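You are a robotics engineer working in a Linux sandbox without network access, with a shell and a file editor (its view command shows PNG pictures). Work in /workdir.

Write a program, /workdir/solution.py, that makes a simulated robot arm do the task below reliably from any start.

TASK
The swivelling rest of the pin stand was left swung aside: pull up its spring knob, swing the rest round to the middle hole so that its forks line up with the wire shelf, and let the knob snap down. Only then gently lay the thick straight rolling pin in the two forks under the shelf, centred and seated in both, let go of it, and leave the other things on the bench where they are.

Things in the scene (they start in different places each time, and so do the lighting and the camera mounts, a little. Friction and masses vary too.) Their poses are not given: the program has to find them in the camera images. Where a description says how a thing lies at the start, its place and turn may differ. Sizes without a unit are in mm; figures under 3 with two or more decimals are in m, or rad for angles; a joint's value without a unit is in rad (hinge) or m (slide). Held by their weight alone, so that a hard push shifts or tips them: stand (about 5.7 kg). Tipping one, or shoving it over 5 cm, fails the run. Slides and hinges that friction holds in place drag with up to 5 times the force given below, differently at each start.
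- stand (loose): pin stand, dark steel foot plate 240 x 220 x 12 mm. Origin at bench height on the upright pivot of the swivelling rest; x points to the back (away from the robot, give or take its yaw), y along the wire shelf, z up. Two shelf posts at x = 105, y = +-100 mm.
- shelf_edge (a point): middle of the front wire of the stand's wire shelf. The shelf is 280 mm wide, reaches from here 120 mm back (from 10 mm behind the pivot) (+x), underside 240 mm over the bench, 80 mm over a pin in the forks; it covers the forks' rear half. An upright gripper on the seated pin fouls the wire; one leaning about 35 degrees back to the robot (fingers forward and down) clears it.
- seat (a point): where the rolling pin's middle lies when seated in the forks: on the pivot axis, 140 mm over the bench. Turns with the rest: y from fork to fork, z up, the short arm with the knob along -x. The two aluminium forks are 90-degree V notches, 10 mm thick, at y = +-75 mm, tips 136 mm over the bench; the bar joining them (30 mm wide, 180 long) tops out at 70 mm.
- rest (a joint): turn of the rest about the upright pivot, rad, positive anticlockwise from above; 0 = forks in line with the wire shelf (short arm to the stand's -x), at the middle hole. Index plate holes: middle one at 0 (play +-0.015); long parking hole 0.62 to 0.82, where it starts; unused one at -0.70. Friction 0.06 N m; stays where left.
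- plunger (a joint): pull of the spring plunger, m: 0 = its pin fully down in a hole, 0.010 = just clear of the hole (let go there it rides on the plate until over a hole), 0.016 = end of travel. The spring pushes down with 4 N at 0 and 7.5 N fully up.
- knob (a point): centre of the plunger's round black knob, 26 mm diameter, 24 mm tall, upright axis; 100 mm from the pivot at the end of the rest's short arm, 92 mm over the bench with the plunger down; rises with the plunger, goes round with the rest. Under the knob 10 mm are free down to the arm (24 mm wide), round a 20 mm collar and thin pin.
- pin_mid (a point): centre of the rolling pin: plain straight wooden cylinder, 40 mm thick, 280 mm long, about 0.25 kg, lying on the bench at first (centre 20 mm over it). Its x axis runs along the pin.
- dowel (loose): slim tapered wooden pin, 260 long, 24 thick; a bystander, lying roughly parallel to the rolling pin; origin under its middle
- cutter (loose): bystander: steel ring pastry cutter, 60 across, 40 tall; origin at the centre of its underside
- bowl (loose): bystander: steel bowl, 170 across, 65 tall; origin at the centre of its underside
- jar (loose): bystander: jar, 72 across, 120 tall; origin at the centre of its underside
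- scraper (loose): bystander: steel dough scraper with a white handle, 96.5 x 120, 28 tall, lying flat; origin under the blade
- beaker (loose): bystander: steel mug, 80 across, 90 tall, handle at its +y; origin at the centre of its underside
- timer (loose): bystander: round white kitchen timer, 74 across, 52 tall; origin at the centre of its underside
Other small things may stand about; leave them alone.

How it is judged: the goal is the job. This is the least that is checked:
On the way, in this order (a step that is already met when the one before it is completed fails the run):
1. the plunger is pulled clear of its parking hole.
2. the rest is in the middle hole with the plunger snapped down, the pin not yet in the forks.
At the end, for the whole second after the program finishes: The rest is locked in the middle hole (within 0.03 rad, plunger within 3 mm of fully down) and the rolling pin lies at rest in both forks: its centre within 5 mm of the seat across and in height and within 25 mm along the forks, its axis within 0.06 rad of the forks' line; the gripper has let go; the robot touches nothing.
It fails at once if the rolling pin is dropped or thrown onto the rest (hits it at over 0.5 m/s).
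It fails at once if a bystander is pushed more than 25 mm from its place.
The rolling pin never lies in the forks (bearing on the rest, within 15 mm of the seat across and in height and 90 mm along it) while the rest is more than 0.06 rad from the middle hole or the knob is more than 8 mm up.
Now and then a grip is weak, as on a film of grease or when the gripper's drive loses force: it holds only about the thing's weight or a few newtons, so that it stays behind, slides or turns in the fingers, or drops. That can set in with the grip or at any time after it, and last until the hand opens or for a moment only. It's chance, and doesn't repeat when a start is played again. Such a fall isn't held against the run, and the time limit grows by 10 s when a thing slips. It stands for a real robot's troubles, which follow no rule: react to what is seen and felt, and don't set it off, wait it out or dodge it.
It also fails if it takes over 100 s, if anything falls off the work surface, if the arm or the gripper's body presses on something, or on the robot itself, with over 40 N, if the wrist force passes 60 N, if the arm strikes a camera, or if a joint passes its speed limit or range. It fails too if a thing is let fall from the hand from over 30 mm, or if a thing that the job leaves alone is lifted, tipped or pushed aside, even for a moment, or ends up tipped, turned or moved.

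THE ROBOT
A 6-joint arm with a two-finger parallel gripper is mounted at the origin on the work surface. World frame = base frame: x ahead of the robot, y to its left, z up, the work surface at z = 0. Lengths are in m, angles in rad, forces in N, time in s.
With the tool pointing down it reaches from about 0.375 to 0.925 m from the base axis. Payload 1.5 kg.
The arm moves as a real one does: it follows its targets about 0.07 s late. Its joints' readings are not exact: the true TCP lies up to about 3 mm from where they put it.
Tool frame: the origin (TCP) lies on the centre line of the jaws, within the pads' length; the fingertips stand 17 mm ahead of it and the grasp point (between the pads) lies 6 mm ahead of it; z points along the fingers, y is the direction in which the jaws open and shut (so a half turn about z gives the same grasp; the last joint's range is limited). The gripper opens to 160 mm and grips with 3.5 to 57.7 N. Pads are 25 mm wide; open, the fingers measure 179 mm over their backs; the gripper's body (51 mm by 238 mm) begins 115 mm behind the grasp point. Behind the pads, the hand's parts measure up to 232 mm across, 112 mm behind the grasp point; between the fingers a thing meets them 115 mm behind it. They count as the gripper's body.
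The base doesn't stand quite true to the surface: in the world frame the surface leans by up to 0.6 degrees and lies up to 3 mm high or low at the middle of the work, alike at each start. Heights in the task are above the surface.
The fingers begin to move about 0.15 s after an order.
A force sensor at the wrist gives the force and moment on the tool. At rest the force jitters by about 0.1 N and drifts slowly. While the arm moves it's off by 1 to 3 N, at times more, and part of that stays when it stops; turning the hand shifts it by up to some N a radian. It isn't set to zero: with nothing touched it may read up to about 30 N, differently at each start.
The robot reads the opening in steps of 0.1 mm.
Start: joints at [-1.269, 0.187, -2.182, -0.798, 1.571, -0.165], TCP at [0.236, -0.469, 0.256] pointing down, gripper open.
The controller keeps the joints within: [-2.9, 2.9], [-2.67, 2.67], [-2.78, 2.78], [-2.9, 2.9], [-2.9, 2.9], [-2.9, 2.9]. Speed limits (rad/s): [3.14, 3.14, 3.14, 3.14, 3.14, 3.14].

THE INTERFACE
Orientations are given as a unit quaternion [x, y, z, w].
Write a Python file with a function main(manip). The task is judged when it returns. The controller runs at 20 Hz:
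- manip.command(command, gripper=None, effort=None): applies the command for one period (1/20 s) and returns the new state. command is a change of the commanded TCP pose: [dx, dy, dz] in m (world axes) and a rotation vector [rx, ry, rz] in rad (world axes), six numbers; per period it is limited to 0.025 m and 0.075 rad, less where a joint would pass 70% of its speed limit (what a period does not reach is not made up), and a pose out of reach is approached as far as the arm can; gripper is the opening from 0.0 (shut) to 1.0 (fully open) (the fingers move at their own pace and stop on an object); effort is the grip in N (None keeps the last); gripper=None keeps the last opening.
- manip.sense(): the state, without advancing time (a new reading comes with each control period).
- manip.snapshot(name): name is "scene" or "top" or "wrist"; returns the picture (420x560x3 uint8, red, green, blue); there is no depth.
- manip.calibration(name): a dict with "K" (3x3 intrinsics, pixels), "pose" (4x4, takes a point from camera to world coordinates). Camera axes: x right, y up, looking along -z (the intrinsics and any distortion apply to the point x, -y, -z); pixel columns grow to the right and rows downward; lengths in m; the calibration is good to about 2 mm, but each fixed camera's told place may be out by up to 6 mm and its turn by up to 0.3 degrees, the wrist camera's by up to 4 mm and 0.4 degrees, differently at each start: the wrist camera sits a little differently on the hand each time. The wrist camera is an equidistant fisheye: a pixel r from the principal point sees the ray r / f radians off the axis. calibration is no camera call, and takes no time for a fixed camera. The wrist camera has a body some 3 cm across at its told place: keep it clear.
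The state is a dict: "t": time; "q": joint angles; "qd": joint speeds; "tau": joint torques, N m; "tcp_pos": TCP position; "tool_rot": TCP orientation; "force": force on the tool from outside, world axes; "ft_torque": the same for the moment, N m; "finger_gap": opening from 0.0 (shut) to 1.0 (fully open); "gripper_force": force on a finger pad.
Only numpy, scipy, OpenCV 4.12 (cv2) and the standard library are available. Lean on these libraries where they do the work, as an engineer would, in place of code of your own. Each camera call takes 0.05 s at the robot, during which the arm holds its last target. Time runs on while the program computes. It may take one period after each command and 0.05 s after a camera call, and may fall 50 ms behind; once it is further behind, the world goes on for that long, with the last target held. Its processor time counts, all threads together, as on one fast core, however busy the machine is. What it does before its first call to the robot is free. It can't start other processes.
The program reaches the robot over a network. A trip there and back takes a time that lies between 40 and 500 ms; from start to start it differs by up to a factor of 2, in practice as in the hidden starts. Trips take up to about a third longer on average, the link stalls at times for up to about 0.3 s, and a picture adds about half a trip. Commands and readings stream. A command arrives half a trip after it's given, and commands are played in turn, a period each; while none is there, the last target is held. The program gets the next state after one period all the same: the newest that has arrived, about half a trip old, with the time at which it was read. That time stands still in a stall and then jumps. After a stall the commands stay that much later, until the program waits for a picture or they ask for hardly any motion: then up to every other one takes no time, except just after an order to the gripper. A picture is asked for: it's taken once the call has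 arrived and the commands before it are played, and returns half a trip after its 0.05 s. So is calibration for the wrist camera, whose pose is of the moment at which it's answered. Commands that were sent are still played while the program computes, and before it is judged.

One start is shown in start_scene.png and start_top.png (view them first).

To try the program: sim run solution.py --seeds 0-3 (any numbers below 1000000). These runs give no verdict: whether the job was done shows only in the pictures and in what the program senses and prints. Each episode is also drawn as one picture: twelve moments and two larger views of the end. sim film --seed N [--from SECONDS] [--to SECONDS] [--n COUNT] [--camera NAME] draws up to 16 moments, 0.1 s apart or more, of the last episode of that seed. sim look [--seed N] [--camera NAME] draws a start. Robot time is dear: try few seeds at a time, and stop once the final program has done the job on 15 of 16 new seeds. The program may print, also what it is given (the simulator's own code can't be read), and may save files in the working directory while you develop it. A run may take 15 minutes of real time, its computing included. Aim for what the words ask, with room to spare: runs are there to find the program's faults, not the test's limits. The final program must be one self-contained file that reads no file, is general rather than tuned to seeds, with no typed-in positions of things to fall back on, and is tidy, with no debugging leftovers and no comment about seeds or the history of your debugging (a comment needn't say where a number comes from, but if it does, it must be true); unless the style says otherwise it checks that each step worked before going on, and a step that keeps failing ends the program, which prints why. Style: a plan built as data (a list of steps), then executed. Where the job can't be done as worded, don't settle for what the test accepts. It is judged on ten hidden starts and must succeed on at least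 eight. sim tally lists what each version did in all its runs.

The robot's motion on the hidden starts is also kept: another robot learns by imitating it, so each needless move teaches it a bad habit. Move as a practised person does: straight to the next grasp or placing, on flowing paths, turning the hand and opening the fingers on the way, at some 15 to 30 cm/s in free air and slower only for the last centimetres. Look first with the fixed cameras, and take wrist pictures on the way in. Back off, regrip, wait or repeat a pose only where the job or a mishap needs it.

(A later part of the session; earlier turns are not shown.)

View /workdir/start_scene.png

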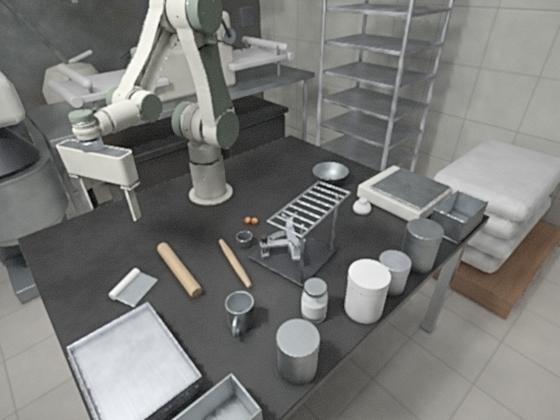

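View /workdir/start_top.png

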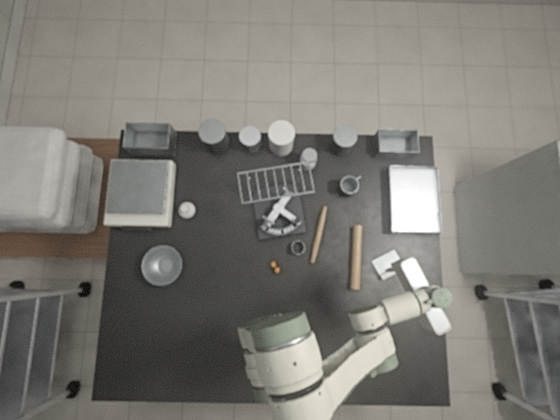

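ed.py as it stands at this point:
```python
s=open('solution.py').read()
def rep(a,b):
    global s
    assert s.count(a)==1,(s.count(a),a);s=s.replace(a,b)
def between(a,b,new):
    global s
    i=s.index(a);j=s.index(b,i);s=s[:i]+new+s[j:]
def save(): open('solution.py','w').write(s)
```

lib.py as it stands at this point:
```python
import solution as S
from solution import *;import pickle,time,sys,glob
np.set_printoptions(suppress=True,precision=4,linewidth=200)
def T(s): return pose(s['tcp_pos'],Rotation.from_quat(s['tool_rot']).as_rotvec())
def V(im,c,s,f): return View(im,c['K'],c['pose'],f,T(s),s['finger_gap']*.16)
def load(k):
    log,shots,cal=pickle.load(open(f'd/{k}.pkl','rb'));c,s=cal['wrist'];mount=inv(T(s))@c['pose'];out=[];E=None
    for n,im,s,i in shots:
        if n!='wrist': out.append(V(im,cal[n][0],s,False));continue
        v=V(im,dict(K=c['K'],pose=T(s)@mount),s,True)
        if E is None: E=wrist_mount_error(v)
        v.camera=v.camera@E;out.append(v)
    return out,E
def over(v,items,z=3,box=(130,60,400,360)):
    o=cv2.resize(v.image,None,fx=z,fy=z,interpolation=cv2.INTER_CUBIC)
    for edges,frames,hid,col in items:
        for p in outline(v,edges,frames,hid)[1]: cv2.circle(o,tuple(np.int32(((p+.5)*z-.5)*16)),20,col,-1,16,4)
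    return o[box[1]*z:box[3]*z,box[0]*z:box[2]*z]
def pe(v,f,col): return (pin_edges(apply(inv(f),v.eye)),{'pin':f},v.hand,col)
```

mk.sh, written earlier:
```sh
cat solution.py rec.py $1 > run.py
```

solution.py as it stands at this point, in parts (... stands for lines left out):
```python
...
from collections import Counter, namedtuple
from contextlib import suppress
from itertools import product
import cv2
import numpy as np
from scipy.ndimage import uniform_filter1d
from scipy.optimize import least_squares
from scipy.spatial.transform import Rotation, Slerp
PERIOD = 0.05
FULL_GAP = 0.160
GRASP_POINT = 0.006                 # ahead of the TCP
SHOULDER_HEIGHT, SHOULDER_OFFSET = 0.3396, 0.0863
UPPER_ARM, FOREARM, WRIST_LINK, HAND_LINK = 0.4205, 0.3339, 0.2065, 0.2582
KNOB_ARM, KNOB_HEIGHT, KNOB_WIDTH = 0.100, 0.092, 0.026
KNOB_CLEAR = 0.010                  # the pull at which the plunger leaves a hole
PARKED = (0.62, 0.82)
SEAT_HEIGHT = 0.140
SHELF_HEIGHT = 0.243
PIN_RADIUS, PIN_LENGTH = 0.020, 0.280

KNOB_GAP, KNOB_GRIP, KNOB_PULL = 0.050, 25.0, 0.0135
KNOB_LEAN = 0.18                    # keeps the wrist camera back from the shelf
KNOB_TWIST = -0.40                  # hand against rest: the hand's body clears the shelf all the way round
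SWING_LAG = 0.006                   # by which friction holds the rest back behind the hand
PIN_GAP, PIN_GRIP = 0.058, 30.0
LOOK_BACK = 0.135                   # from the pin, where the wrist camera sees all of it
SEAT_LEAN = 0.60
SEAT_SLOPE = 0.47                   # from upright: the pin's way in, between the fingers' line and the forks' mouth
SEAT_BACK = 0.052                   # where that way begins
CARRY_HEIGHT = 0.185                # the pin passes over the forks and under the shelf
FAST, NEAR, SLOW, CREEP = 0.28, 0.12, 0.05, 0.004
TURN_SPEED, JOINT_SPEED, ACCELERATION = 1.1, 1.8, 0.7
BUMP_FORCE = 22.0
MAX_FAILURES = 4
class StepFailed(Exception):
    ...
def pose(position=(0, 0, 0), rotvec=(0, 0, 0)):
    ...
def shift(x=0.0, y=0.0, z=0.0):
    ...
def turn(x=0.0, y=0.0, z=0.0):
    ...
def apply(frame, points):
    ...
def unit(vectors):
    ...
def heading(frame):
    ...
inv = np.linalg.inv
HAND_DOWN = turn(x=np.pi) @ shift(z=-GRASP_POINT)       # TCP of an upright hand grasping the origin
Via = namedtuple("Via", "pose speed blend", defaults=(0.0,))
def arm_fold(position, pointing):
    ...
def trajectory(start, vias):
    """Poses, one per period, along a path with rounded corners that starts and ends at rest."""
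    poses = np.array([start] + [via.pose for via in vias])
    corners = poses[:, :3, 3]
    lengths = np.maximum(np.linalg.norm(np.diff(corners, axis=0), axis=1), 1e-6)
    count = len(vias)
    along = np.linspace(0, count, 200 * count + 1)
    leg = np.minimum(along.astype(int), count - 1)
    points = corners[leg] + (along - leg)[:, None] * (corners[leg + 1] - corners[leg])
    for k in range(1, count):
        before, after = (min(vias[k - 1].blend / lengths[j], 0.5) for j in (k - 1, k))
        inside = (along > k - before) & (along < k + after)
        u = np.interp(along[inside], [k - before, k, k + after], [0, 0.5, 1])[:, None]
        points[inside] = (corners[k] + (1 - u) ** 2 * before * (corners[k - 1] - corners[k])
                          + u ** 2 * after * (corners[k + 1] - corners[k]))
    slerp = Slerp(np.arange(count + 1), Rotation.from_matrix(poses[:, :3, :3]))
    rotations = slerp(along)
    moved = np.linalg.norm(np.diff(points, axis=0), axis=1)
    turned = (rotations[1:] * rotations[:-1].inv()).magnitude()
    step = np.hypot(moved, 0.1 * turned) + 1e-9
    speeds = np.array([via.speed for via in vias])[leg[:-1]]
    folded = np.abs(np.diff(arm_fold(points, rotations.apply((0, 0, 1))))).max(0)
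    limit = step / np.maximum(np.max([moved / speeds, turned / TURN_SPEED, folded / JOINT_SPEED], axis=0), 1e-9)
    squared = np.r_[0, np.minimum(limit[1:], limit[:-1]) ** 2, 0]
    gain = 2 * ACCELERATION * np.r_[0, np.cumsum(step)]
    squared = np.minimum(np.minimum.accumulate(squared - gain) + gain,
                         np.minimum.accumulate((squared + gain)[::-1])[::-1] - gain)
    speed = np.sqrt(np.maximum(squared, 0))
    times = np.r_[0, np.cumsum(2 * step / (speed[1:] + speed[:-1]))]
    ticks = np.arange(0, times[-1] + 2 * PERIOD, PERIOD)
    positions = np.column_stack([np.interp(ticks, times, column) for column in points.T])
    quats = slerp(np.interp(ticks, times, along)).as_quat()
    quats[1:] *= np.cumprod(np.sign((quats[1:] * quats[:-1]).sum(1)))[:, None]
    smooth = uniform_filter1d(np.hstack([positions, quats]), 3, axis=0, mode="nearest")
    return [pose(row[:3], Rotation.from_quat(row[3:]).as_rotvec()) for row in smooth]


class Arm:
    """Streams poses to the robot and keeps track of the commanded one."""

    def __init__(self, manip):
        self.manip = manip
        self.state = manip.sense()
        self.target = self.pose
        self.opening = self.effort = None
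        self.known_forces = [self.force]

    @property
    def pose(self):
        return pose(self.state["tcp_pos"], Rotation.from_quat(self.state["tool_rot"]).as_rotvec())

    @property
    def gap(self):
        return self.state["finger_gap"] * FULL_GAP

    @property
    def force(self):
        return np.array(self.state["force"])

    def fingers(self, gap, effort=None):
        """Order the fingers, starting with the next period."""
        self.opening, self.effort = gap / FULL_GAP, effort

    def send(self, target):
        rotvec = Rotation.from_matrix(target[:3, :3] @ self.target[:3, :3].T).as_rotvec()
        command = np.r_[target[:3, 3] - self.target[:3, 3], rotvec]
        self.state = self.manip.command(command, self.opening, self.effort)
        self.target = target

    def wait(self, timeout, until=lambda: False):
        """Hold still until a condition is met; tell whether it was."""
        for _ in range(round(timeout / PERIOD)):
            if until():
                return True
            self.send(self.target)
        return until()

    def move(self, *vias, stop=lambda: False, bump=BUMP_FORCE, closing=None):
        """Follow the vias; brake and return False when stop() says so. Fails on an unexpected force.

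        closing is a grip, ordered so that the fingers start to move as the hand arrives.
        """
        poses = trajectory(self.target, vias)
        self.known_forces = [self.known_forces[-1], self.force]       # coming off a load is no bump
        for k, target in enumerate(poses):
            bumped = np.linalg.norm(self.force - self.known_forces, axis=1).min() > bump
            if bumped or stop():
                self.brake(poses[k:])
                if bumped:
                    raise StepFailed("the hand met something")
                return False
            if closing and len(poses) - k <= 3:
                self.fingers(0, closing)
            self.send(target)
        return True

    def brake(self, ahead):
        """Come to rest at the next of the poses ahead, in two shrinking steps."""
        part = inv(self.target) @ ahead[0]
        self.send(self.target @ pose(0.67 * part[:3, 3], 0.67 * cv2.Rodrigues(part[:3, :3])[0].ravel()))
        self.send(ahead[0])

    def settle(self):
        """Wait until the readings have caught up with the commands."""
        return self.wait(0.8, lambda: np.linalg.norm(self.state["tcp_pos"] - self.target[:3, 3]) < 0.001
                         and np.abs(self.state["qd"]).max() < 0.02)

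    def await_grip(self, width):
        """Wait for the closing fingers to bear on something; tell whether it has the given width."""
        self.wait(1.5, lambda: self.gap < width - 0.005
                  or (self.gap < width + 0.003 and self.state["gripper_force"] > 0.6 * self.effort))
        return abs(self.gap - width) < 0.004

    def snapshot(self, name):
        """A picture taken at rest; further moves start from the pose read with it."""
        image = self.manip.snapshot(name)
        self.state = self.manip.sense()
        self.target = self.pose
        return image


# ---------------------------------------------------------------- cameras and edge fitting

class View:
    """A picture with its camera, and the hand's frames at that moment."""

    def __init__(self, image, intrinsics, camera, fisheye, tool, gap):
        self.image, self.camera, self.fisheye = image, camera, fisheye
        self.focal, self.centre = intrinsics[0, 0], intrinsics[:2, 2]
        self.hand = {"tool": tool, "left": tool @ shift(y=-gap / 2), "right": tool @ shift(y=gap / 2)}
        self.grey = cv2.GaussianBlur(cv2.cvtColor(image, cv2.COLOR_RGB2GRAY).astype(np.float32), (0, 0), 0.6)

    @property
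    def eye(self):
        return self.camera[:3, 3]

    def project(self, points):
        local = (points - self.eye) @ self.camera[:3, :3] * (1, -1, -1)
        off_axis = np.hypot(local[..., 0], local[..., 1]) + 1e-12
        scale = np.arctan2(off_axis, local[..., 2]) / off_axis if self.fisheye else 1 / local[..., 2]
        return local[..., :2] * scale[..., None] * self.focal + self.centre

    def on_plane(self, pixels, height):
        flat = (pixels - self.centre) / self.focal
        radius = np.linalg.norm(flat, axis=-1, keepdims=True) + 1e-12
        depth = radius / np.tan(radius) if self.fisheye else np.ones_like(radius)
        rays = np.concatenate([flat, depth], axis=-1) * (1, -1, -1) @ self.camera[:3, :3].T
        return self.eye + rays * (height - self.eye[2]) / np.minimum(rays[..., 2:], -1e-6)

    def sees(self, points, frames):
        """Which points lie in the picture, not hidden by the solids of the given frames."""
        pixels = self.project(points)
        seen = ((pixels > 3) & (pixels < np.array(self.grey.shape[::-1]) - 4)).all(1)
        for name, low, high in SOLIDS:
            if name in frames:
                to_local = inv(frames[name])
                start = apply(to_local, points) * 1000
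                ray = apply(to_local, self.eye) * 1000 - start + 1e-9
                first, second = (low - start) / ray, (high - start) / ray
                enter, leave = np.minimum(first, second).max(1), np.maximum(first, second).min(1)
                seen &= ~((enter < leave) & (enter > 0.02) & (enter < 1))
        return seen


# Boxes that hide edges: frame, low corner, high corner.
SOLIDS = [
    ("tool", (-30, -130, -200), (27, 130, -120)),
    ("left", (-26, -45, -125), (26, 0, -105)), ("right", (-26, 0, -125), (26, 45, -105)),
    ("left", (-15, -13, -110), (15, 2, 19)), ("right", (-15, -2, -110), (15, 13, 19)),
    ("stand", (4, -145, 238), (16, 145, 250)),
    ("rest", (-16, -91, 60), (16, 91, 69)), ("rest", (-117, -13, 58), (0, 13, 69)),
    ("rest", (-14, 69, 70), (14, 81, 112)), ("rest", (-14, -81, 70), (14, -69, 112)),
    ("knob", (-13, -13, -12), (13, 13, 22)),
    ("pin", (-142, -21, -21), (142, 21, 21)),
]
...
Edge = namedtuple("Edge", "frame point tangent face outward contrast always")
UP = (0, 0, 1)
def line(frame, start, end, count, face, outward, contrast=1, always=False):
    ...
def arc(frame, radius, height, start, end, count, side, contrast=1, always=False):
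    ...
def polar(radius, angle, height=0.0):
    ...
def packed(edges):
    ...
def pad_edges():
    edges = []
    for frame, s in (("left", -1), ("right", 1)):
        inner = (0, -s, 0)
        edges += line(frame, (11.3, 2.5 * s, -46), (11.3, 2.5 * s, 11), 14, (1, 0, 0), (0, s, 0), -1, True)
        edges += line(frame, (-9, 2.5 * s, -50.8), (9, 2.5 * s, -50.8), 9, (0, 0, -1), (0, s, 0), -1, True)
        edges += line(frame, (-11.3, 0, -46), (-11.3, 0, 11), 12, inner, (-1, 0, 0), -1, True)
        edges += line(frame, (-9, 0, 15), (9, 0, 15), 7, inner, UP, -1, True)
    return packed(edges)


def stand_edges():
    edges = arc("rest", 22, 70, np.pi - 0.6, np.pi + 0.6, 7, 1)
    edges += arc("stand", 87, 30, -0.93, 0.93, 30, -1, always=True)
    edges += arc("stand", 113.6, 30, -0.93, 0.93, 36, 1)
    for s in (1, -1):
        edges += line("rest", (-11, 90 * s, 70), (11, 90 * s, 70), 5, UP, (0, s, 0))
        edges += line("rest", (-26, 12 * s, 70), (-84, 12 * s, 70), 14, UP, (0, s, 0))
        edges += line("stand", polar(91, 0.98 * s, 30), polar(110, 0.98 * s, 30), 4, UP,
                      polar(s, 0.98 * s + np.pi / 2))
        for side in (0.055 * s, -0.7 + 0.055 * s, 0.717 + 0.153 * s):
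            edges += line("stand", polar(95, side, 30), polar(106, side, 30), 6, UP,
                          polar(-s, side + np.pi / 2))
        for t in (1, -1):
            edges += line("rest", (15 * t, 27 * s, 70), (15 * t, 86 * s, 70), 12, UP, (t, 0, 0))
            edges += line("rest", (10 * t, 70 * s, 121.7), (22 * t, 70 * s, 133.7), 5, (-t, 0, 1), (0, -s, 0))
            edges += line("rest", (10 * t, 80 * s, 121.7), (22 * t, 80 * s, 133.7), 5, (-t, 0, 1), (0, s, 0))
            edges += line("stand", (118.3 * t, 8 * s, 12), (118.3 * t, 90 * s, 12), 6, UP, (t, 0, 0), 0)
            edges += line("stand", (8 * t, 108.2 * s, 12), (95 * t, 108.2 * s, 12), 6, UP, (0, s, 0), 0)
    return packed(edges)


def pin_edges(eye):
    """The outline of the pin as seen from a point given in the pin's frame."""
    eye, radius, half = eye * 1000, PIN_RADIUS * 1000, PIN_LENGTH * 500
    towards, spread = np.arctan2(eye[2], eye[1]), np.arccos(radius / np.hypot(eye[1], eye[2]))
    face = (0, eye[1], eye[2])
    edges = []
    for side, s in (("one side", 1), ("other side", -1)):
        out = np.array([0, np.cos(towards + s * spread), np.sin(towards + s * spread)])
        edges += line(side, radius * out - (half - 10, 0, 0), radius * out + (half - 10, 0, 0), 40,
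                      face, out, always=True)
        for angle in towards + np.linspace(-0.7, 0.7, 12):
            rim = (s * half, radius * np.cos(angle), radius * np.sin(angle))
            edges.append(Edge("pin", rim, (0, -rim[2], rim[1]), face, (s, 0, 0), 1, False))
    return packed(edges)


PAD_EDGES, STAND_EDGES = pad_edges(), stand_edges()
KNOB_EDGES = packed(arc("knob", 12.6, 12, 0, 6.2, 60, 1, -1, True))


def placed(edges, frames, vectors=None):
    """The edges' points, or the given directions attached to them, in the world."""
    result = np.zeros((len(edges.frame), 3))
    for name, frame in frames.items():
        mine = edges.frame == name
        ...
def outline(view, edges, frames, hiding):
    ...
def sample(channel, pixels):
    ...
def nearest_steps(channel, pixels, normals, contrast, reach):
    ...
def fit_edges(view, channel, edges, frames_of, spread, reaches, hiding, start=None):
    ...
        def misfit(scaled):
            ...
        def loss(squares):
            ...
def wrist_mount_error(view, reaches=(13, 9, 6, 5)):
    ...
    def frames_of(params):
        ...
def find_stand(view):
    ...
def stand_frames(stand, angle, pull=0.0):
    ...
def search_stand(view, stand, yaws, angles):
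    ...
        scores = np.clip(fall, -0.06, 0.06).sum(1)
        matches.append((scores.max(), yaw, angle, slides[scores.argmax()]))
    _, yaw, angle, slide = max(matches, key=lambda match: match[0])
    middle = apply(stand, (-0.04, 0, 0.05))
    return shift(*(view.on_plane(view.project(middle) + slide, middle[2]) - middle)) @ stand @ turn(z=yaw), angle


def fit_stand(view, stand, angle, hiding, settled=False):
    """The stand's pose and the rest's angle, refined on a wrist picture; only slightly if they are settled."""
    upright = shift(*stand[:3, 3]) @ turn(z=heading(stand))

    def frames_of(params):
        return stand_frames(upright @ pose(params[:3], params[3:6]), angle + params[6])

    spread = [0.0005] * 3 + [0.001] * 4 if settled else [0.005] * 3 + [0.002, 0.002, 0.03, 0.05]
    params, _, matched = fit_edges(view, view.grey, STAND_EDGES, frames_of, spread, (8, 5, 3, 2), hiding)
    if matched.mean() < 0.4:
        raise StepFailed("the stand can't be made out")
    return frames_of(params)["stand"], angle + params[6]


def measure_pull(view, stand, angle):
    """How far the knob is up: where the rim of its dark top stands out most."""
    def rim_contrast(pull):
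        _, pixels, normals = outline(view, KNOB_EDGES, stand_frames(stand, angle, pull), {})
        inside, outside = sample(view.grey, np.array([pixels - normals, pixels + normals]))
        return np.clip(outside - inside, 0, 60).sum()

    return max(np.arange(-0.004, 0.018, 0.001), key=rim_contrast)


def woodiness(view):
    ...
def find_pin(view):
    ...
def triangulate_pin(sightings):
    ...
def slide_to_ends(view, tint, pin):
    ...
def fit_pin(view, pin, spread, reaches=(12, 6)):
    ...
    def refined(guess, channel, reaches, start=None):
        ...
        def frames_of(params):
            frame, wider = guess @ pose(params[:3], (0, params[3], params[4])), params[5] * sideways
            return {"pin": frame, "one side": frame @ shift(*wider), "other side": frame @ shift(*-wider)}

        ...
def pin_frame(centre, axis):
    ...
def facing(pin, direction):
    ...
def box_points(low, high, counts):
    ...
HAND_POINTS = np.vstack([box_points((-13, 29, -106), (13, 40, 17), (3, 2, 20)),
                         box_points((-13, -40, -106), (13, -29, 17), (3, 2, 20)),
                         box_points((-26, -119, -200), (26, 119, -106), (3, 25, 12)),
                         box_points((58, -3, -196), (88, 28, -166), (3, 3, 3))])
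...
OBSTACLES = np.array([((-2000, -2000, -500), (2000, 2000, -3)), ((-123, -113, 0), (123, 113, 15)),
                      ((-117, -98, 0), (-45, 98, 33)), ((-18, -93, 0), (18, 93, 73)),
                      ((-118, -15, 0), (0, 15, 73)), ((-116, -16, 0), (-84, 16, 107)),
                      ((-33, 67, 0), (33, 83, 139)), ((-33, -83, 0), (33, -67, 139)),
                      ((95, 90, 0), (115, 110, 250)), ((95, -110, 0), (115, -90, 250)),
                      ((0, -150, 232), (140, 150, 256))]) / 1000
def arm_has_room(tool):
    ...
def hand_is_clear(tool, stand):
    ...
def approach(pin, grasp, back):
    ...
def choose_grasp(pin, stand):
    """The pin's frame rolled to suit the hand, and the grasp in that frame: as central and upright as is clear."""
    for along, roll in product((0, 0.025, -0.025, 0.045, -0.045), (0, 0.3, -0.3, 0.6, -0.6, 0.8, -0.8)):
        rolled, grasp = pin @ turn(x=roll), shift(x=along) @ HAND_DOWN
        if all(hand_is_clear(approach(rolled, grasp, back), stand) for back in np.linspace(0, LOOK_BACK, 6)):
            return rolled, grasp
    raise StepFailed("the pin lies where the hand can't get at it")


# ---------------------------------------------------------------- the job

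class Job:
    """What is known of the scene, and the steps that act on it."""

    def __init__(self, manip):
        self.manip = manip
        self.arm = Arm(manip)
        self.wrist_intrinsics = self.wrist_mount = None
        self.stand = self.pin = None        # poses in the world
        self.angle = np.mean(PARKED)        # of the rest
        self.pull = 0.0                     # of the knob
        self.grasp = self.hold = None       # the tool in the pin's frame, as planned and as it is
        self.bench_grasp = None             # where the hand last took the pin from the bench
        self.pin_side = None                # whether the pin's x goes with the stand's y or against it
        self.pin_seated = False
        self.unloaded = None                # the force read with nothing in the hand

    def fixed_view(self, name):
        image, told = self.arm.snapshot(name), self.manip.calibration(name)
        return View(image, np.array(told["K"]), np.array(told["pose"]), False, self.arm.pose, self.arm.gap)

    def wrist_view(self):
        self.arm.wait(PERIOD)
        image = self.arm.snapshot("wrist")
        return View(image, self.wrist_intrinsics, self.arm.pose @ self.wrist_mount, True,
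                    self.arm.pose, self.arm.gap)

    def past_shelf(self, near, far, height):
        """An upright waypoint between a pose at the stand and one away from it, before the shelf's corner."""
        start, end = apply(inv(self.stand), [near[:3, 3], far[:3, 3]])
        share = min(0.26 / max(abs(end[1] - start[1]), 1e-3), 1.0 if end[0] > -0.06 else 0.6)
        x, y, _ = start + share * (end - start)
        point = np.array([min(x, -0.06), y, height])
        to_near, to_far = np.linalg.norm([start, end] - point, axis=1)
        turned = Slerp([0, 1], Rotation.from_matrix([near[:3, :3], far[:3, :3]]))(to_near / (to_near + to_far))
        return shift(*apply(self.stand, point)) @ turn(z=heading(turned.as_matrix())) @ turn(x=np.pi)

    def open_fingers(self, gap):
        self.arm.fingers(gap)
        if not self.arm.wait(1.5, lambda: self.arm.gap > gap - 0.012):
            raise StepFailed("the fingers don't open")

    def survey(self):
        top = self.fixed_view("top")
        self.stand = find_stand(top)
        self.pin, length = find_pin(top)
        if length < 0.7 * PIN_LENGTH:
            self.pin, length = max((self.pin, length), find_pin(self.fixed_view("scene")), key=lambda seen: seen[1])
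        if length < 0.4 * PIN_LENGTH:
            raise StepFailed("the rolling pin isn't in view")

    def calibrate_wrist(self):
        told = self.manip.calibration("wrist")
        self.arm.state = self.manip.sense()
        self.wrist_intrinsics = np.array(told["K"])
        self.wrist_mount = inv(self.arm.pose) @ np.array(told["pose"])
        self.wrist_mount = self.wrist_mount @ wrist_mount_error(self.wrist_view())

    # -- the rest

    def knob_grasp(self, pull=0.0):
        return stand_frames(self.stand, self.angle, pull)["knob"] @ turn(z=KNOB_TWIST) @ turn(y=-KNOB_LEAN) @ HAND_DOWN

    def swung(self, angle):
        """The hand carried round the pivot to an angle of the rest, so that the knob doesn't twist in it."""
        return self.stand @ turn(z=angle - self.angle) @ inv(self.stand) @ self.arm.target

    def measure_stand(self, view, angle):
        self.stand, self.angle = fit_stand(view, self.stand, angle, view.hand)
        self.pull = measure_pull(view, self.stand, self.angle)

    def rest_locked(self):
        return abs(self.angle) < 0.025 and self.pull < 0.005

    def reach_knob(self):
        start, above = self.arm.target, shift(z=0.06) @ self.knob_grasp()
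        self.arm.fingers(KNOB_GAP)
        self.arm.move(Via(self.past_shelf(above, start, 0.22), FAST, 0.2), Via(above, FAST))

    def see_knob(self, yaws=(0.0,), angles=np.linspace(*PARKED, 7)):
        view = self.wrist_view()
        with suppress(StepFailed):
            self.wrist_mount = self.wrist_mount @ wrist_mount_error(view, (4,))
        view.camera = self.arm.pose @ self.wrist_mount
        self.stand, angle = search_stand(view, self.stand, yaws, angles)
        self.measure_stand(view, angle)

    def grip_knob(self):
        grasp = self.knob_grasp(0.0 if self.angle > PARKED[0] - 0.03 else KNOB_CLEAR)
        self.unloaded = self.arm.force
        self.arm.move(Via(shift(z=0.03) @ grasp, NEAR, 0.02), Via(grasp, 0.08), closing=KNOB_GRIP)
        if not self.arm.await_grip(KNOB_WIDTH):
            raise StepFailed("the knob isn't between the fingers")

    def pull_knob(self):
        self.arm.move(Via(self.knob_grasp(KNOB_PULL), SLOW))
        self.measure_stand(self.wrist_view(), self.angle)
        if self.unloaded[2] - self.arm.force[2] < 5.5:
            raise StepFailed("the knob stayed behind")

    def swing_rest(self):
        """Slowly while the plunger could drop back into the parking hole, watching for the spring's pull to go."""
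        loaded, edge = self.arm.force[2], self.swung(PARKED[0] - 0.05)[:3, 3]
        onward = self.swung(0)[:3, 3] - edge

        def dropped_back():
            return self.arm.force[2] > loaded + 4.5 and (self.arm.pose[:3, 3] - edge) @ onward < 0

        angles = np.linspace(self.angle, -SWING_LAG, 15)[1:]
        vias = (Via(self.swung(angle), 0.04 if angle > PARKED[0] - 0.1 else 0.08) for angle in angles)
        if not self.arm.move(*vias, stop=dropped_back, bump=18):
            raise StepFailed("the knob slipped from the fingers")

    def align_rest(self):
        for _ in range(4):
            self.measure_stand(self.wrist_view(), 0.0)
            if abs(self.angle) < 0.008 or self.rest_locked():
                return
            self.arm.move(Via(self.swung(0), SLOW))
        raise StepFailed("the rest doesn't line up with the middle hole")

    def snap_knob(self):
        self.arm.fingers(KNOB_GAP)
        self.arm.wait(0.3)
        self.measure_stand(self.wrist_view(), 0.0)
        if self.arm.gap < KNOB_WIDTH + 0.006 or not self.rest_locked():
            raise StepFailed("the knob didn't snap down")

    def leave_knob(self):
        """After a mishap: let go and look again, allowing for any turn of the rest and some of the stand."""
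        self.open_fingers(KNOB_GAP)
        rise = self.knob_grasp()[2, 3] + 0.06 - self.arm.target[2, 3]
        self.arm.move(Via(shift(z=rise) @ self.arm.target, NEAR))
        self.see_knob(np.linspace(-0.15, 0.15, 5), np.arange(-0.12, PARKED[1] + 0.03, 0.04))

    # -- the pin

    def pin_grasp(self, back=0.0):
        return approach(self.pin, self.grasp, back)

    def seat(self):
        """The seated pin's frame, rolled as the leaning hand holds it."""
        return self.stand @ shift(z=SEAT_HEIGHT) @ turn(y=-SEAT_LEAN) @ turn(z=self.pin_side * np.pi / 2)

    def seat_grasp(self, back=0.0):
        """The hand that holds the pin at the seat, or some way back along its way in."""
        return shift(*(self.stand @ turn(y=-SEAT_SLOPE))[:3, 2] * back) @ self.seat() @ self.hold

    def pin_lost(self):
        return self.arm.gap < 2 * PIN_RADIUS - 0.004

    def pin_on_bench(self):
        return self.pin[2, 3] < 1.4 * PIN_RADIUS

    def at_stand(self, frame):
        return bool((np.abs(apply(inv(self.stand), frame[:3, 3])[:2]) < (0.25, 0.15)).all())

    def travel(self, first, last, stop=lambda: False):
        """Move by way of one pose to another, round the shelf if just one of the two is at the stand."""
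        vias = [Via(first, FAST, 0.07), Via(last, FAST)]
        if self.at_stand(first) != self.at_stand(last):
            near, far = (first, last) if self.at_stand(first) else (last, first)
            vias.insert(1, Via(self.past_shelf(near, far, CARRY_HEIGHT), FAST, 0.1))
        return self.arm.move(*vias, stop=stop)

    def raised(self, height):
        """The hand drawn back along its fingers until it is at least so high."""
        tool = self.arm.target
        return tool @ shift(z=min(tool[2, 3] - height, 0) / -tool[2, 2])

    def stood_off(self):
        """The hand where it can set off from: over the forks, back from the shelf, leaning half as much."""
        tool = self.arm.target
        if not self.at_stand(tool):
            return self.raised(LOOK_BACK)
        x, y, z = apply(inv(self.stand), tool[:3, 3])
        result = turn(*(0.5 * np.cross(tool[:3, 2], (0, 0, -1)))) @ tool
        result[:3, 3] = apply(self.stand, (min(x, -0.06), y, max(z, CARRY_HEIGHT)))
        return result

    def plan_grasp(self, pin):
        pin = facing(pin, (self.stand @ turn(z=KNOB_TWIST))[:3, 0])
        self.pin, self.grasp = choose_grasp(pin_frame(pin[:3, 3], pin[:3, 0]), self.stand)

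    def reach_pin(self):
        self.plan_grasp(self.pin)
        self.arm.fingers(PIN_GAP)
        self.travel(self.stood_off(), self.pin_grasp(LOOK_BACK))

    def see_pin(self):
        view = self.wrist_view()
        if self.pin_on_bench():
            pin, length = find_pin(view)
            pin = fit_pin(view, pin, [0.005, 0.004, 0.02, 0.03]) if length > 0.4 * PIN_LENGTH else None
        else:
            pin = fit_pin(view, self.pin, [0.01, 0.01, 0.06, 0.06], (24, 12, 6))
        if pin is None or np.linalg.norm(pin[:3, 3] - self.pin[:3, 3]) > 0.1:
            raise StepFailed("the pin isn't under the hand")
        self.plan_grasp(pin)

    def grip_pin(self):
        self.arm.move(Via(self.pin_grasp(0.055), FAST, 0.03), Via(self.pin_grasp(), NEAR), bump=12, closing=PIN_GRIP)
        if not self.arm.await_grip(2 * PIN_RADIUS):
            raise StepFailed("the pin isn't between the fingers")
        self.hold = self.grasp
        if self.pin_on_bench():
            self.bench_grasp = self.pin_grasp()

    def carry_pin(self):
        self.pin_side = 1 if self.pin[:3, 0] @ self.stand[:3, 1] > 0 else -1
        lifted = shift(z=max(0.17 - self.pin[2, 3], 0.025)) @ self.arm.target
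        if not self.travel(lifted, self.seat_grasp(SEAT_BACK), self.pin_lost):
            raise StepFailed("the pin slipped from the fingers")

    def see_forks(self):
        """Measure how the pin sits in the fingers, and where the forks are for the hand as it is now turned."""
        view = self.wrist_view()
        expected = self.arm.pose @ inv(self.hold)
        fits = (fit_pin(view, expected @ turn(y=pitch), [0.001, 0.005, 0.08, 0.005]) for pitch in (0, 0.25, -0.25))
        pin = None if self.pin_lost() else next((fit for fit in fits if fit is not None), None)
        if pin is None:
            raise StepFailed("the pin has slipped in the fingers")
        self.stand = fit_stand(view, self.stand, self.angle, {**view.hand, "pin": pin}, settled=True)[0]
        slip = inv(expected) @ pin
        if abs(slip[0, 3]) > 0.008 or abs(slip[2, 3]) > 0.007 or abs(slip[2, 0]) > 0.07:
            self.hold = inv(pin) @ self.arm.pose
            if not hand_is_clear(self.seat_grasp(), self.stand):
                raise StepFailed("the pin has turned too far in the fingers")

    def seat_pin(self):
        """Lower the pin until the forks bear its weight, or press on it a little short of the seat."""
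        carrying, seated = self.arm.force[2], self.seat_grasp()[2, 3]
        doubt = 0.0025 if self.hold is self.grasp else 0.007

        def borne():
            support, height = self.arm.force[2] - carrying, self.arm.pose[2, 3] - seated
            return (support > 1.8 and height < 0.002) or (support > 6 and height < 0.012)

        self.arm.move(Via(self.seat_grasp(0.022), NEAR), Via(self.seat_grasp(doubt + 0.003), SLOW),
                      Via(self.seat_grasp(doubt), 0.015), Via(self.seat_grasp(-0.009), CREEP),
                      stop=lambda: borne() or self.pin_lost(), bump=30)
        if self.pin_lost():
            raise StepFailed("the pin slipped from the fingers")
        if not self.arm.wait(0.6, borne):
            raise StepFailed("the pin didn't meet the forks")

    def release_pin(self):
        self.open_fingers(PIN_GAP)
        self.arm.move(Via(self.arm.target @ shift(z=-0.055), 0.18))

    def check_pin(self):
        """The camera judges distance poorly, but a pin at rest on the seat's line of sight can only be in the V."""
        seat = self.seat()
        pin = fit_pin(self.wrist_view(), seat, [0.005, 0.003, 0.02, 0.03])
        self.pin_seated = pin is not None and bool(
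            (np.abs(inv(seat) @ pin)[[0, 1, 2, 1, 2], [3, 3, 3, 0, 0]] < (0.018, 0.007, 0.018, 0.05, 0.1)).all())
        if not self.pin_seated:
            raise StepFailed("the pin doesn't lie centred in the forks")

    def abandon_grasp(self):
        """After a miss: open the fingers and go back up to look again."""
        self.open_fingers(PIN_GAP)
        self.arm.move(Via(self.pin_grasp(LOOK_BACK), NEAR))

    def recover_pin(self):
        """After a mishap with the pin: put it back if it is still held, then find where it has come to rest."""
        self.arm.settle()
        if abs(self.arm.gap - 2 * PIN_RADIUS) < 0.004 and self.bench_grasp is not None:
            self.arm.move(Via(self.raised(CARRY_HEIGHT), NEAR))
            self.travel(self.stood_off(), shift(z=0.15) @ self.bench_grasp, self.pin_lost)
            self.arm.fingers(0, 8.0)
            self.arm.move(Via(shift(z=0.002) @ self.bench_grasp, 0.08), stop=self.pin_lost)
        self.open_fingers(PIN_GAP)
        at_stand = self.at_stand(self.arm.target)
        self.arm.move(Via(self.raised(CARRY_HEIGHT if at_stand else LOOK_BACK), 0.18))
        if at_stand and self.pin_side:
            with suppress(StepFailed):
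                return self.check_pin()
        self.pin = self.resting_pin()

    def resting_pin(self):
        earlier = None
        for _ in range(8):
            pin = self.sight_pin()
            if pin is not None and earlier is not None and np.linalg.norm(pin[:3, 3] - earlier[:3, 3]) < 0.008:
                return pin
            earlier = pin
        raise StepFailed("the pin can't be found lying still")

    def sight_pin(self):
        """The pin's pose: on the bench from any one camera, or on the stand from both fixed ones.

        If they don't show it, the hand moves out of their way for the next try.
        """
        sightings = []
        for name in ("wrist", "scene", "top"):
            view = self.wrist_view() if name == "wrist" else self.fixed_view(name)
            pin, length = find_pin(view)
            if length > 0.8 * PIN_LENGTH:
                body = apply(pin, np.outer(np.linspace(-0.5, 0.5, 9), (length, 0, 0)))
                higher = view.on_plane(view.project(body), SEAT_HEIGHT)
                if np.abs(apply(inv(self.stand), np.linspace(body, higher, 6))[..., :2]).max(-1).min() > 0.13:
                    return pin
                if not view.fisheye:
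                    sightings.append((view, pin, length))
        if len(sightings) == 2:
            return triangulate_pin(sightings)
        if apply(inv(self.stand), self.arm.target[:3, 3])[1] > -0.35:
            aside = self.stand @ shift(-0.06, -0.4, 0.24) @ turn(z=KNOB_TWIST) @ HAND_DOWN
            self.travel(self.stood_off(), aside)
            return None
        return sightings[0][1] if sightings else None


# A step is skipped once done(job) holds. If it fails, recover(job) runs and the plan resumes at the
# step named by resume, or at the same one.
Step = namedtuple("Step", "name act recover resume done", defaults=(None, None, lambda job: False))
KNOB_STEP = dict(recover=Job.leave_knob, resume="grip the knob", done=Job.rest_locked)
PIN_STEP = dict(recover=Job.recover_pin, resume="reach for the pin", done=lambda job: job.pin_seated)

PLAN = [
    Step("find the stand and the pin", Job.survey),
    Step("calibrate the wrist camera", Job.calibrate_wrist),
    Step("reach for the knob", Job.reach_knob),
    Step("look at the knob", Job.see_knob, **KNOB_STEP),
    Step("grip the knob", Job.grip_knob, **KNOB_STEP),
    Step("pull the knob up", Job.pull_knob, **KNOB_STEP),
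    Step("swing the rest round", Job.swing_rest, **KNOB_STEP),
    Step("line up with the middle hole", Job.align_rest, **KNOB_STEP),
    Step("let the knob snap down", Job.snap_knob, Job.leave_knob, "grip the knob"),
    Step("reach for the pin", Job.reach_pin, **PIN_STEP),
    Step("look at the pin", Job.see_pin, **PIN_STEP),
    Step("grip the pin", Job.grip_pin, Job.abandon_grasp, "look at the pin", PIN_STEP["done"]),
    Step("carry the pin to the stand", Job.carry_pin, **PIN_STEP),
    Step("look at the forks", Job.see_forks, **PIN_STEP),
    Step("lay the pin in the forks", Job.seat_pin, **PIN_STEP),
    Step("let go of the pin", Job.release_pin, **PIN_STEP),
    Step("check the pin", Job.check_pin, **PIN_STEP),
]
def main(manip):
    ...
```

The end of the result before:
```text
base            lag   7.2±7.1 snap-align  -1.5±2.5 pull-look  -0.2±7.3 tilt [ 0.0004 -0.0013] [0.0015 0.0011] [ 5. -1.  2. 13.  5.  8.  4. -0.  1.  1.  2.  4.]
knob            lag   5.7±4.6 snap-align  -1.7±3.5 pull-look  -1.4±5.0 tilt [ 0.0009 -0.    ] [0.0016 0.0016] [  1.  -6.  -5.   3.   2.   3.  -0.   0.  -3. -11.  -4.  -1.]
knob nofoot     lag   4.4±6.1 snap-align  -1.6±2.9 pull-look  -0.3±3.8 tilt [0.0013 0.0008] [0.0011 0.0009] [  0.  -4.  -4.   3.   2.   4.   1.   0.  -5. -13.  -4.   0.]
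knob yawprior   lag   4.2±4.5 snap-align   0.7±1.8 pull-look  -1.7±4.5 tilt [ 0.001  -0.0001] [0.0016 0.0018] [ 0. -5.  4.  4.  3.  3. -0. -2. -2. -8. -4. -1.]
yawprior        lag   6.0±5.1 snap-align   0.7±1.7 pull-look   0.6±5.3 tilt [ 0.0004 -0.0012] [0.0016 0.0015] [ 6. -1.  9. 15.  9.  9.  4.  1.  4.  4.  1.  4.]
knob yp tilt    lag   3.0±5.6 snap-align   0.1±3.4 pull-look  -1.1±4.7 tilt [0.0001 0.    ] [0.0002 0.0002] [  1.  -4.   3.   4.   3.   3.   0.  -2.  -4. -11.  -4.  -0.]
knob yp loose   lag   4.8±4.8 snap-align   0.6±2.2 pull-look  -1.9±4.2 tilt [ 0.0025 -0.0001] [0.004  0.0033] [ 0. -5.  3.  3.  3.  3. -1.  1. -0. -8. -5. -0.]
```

```bash
cd /workdir; python3 - <<'E'
from ed import *
rep('("knob", (-13, -13, -12), (13, 13, 22))','("knob", (-12, -12, -12), (12, 12, 11))')
rep('''PAD_EDGES, STAND_EDGES = pad_edges(), stand_edges()
KNOB_EDGES = packed(arc("knob", 12.6, 12, 0, 6.2, 60, 1, -1, True))
''','''KNOB_RIM = arc("knob", 12.6, 12, 0, 6.2, 60, 1, -1, True)
PAD_EDGES, KNOB_EDGES = packed(pad_edges()), packed(KNOB_RIM)
STAND_EDGES, STAND_AND_KNOB_EDGES = packed(stand_edges()), packed(stand_edges() + KNOB_RIM)
''')
rep('''UP, -1, True)
    return packed(edges)''','''UP, -1, True)
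    return edges''')
rep('''(0, s, 0), 0)
    return packed(edges)''','''(0, s, 0), 0)
    return edges''')
between("def fit_stand(","def measure_pull",'''def fit_stand(view, stand, angle, spread, hiding):
    """The stand's pose, the rest's angle and the knob's pull, refined on a wrist picture.

    spread is for the stand's place, its yaw and the angle.
    """
    upright, pull = shift(*stand[:3, 3]) @ turn(z=heading(stand)), 0.0

    def frames_of(params):
        return stand_frames(upright @ pose(params[:3], params[3:6]), angle + params[6], pull + params[7])

    spread = [spread[0]] * 3 + [0.002, 0.002, spread[1], spread[2], 0.002]
    params = fit_edges(view, view.grey, STAND_EDGES, frames_of, spread, (8, 5, 3), hiding)[0]
    pull = measure_pull(view, frames_of(params)["stand"], angle + params[6])
    params, _, matched = fit_edges(view, view.grey, STAND_AND_KNOB_EDGES, frames_of, spread, (3, 2), hiding, params)
    if matched.mean() < 0.4:
        raise StepFailed("the stand can't be made out")
    return frames_of(params)["stand"], angle + params[6], pull


''')
between("    def measure_stand","    def reach_knob",'''    def measure_stand(self, view, angle, yaw_spread=0.001):
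        self.stand, self.angle, self.pull = fit_stand(view, self.stand, angle, (0.005, yaw_spread, 0.05), view.hand)

''')
rep("        self.measure_stand(view, angle)\n","        self.measure_stand(view, angle, 0.03)\n        self.rest_locked = abs(self.angle) < ALIGNED or (abs(self.angle) < 0.025 and self.pull < KNOB_CLEAR / 2)\n")
rep("if abs(self.angle) < 0.008 or self.rest_locked():","if abs(self.angle) < ALIGNED or (abs(self.angle) < 0.02 and self.pull < 0.003):")
between("    def snap_knob","    def leave_knob",'''    def snap_knob(self):
        held = self.pull
        self.arm.fingers(KNOB_GAP)
        self.arm.wait(0.3)
        self.measure_stand(self.wrist_view(), 0.0)
        fell = held - self.pull > 0.007 or self.pull < 0.003
        self.rest_locked = fell and abs(self.angle) < 0.025 and self.arm.gap > KNOB_WIDTH + 0.006
        if not self.rest_locked:
            raise StepFailed("the knob didn't snap down")

''')
rep("        self.pin_seated = False\n","        self.rest_locked = self.pin_seated = False\n")
rep("done=Job.rest_locked","done=lambda job: job.rest_locked")
rep('Job.snap_knob, Job.leave_knob, "grip the knob")','Job.snap_knob, **KNOB_STEP)')
rep('fit_stand(view, self.stand, self.angle, {**view.hand, "pin": pin}, settled=True)','fit_stand(view, self.stand, self.angle, (0.0005, 0.001, 0.001), {**view.hand, "pin": pin})')
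rep("SWING_LAG = 0.006 ","ALIGNED = 0.009                     # well within the middle hole's play\nSWING_LAG = 0.005 ")
save()
E
cat > inj.py <<'E'

_send=Arm.send;_n={}
def _once(k):
    _n[k]=_n.get(k,0)+1;return _n[k]==1
_cur=[None,None]
def _tag(st):
    def act(j):
        _cur[:]=st.name,j;st.act(j)
    return st._replace(act=act)
PLAN[:]=map(_tag,PLAN)
def send(self,t):
    name,j=_cur
    for k,step,cond in INJECT:
        if name==step and cond(j) and _once(k):
            print('INJECT',k,self.state['t']);_n['left']=6
    if _n.get('left',0)>0:
        _n['left']-=1;o=self.opening;self.opening=(.030 if 'pin' not in name else .050)/FULL_GAP;_send(self,t);self.opening=o
    else: _send(self,t)
Arm.send=send
_loc=lambda j:apply(inv(j.stand),j.arm.target[:3,3])
E
cat > i1.py <<'E'
INJECT=[('knob slips on pull','pull the knob up',lambda j:1),('pin stays','carry the pin to the stand',lambda j:1)]
_al=Job.align_rest
def _mis(j):
    _al(j)
    if _once('mis'): print('INJECT misalign');j.arm.move(Via(j.swung(.03),.05))
PLAN[7]=PLAN[7]._replace(act=_mis)
E
cat > i2.py <<'E'
INJECT=[('knob slips in park','swing the rest round',lambda j:1),('pin drops at seat','lay the pin in the forks',lambda j:_loc(j)[2]<.175)]
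E
cat inj.py i1.py > x.py; sh mk.sh x.py; sim run run.py --seeds 13; cat inj.py i2.py > x.py; sh mk.sh x.py; sim run run.py --seeds 14
```

```text
seed 13: ran (34.63 s, 0.99 s of it while the program computed)
  peaks (forces smoothed over 0.04 s; joint_speed as a share of its limit): {'wrist_N': 15.39, 'joint_speed': 0.48}
  printed:
       0.00 survey          [ 443.33 -162.42   20.  ] [-0.13  0.99  0.  ] g  roll 0.00
       4.04 see_knob        [616.52 202.99  -5.47] yaw 0.0247 ang 0.6321 pull 0.0
    INJECT knob slips on pull 6.0417
    rec r32096
       6.04 pull_knob       [616.17 202.97  -4.96] yaw 0.0241 ang 0.6336 pull -1.0 F [-3.69 -0.57  8.74]
    7.0 s, pull the knob up: the knob stayed behind
      10.62 pull_knob       [616.03 203.03  -5.7 ] yaw 0.0233 ang 0.6345 pull 15.0 F [ 3.2   0.69 -7.46]
    INJECT misalign
      14.35 snap_knob       [616.64 203.11  -4.74] yaw 0.0227 ang 0.0082 pull 0.0 F [-1.33  1.07  0.22]
      17.14 see_pin         [ 439.1  -166.03   18.34] [ 0.13 -0.99  0.02] g 0.0 roll 0.00
    INJECT pin stays 19.3167
    rec r32096
    20.4 s, carry the pin to the stand: the pin slipped from the fingers
      23.71 see_pin         [ 438.96 -165.8    18.21] [ 0.13 -0.99  0.02] g 0.0 roll 0.00
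      28.32 see_forks       [617.58 202.86  -4.12] yaw 0.0225 ang 0.0082 pull 0.0 inhand [0.37 0.26 5.66] tilt 0.082
      28.88 seat_pin        dz 2.2
      31.56 release_pin     press 14.6
      32.76 check_pin       [ -0.28   2.66 139.26] [ 0.02 -1.   -0.01]
    Done: the rest is locked and the pin lies in its forks.
    rec r32096
seed 13 drawn, picture: /workdir/pics/film_21_13.png
1 run
seed 14: ran (25.0 s, 0.81 s of it while the program computed)
  peaks (forces smoothed over 0.04 s; joint_speed as a share of its limit): {'wrist_N': 15.82, 'joint_speed': 0.46}
  printed:
       0.00 survey          [ 422.54 -258.64   20.  ] [-0.49 -0.87  0.  ] g  roll 0.00
       3.80 see_knob        [615.67 179.19  -5.98] yaw 0.2946 ang 0.7574 pull 4.0
       5.68 pull_knob       [614.69 179.08  -6.8 ] yaw 0.2951 ang 0.7562 pull 12.0 F [ 3.88  0.14 -7.48]
    INJECT knob slips in park 6.525
    rec r82044
    7.0 s, swing the rest round: the knob slipped from the fingers
      10.38 pull_knob       [615.22 179.21  -5.8 ] yaw 0.3046 ang 0.6493 pull 14.0 F [ 2.39 -1.31 -7.48]
      12.42 align_rest      [616.82 179.85  -5.28] yaw 0.3041 ang -0.0028 pull 13.0 F [ 6.74 -1.17 -7.3 ]
      12.82 snap_knob       [616.43 179.44  -6.25] yaw 0.3042 ang -0.0050 pull 1.0 F [-0.52 -0.26  0.15]
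      15.75 see_pin         [ 421.84 -262.37   16.3 ] [ 0.48  0.88 -0.  ] g 0.0 roll 0.00
      20.37 see_forks       [617.48 177.19  -5.51] yaw 0.3041 ang -0.0050 pull 1.0 inhand [ 0. -0.  6.] tilt -0.000
    INJECT pin drops at seat 21.15
      20.77 seat_pin        dz 4.8
      22.04 release_pin     press 15.6
      23.21 check_pin       [  3.     0.42 138.64] [ 0.  1. -0.]
    Done: the rest is locked and the pin lies in its forks.
    rec r82044
seed 14 drawn, picture: /workdir/pics/film_22_14.png
1 run
```

```bash
cd /workdir; python3 - <<'E'
from ed import *
rep("SWING_LAG = 0.005 ","SWING_LAG = 0.004 ")
rep("np.linspace(self.angle, -SWING_LAG, 15)","np.linspace(self.angle, -np.sign(self.angle) * SWING_LAG, 15)")
rep("Via(self.swung(0), SLOW)","Via(self.swung(-np.sign(self.angle) * SWING_LAG), SLOW)")
save()
from lib import *
vs,E=load('r32096');v=vs[-2];v.camera=v.camera@wrist_mount_error(v,(4,));n=v.hand['tool']@inv(HAND_DOWN)
f=fit_pin(v,n,[0.001, 0.005, 0.08, 0.005]);print(inv(n)@f)
def pe(v,f,col): return (pin_edges(apply(inv(f),v.eye)),{'pin':f,'one side':f,'other side':f},v.hand,col)
cv2.imwrite('a.png',np.hstack([over(v,[pe(v,g,(0,0,255))],4,(190,0,330,360)) for g in(n,f)])[...,::-1])
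E
cat > i1.py <<'E'
INJECT=[('pin drops mid','carry the pin to the stand',lambda j:_loc(j)[2]>.17 and _loc(j)[1]>-.36)]
_al=Job.align_rest
def _mis(j):
    _al(j)
    if _once('mis'): print('INJECT misalign');j.arm.move(Via(j.swung(.06),.05))
PLAN[7]=PLAN[7]._replace(act=_mis)
E
cat > i2.py <<'E'
INJECT=[('pin drops over stand','carry the pin to the stand',lambda j:_loc(j)[1]>-.06)]
E
cat inj.py i1.py > x.py; sh mk.sh x.py; sim run run.py --seeds 15; cat inj.py i2.py > x.py; sh mk.sh x.py; sim run run.py --seeds 16
```

View /workdir/a.png

```text
[[ 0.9968 -0.0105  0.0791  0.    ]
 [ 0.0105  0.9999  0.0004 -0.0003]
 [-0.0791  0.0004  0.9969  0.0001]
 [ 0.      0.      0.      1.    ]]
seed 15: ran (47.62 s, 0.77 s of it while the program computed)
  peaks (forces smoothed over 0.04 s; joint_speed as a share of its limit): {'wrist_N': 11.52, 'joint_speed': 0.51}
  printed:
       0.00 survey          [ 410.23 -211.84   20.  ] [-0.64 -0.77  0.  ] g  roll 0.00
       4.33 see_knob        [606.42 301.51  -5.66] yaw -0.0666 ang 0.7336 pull 3.0
       6.34 pull_knob       [606.25 301.17  -4.84] yaw -0.0673 ang 0.7367 pull 10.0 F [ 3.6  -0.25 -7.43]
    INJECT misalign
    rec r88030
       9.78 snap_knob       [606.78 301.78  -5.7 ] yaw -0.0684 ang 0.0104 pull 6.0 F [0.68 0.67 0.28]
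    10.5 s, let the knob snap down: the knob didn't snap down
      14.71 see_pin         [ 409.97 -212.94   16.06] [ 0.63  0.78 -0.  ] g 0.0 roll 0.00
    INJECT pin drops mid 18.1917
    rec r88030
    19.1 s, carry the pin to the stand: the pin slipped from the fingers
      26.88 see_pin         [510.25  65.09  43.16] [-0.41 -0.88  0.24] g 0.0 roll 0.00
    rec r88030
    30.1 s, grip the pin: the pin isn't between the fingers
      32.28 see_pin         [513.07  55.03  37.93] [-0.4  -0.88  0.24] g 0.0 roll 0.00
    rec r88030
    35.4 s, grip the pin: the pin isn't between the fingers
      37.56 see_pin         [518.71  45.79  33.37] [-0.39 -0.89  0.22] g 0.0 roll 0.00
    rec r88030
    40.7 s, grip the pin: the pin isn't between the fingers
      42.83 see_pin         [524.95  37.61  29.01] [-0.38 -0.9   0.22] g 0.0 roll 0.00
    rec r88030
    46.1 s, grip the pin: the pin isn't between the fingers
    Giving up: 'grip the pin' keeps failing.
    rec r88030
seed 15 drawn, picture: /workdir/pics/film_23_15.png
1 run
seed 16: ran (19.53 s, 0.33 s of it while the program computed)
  peaks (forces smoothed over 0.04 s; joint_speed as a share of its limit): {'wrist_N': 10.23, 'joint_speed': 0.53}
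  printed:
       0.00 survey          [ 544.35 -325.7    20.  ] [-1.    0.07  0.  ] g  roll 0.00
       3.68 see_knob        [615.34 105.48  -4.3 ] yaw 0.0677 ang 0.7394 pull -2.0
       5.62 pull_knob       [614.82 105.66  -5.22] yaw 0.0675 ang 0.7388 pull 12.0 F [ 3.69  0.71 -7.71]
       8.06 align_rest      [615.65 106.15  -4.4 ] yaw 0.0664 ang 0.0071 pull 16.0 F [ 5.86 -2.29 -7.57]
       8.53 snap_knob       [615.45 106.1   -4.52] yaw 0.0660 ang 0.0054 pull 5.0 F [-0.82 -1.78  0.2 ]
      11.57 see_pin         [ 549.21 -318.83   15.81] [ 1.   -0.06  0.  ] g 0.0 roll 0.00
    INJECT pin drops over stand 15.875
    rec r58007
      16.34 see_forks       [615.45 106.1   -4.52] yaw 0.0660 ang 0.0054 pull 5.0 inhand [ 0. -0.  6.] tilt -0.000
    16.8 s, look at the forks: the pin has slipped in the fingers
    Done: the rest is locked and the pin lies in its forks.
    rec r58007
seed 16 drawn, picture: /workdir/pics/film_24_16.png
1 run
```

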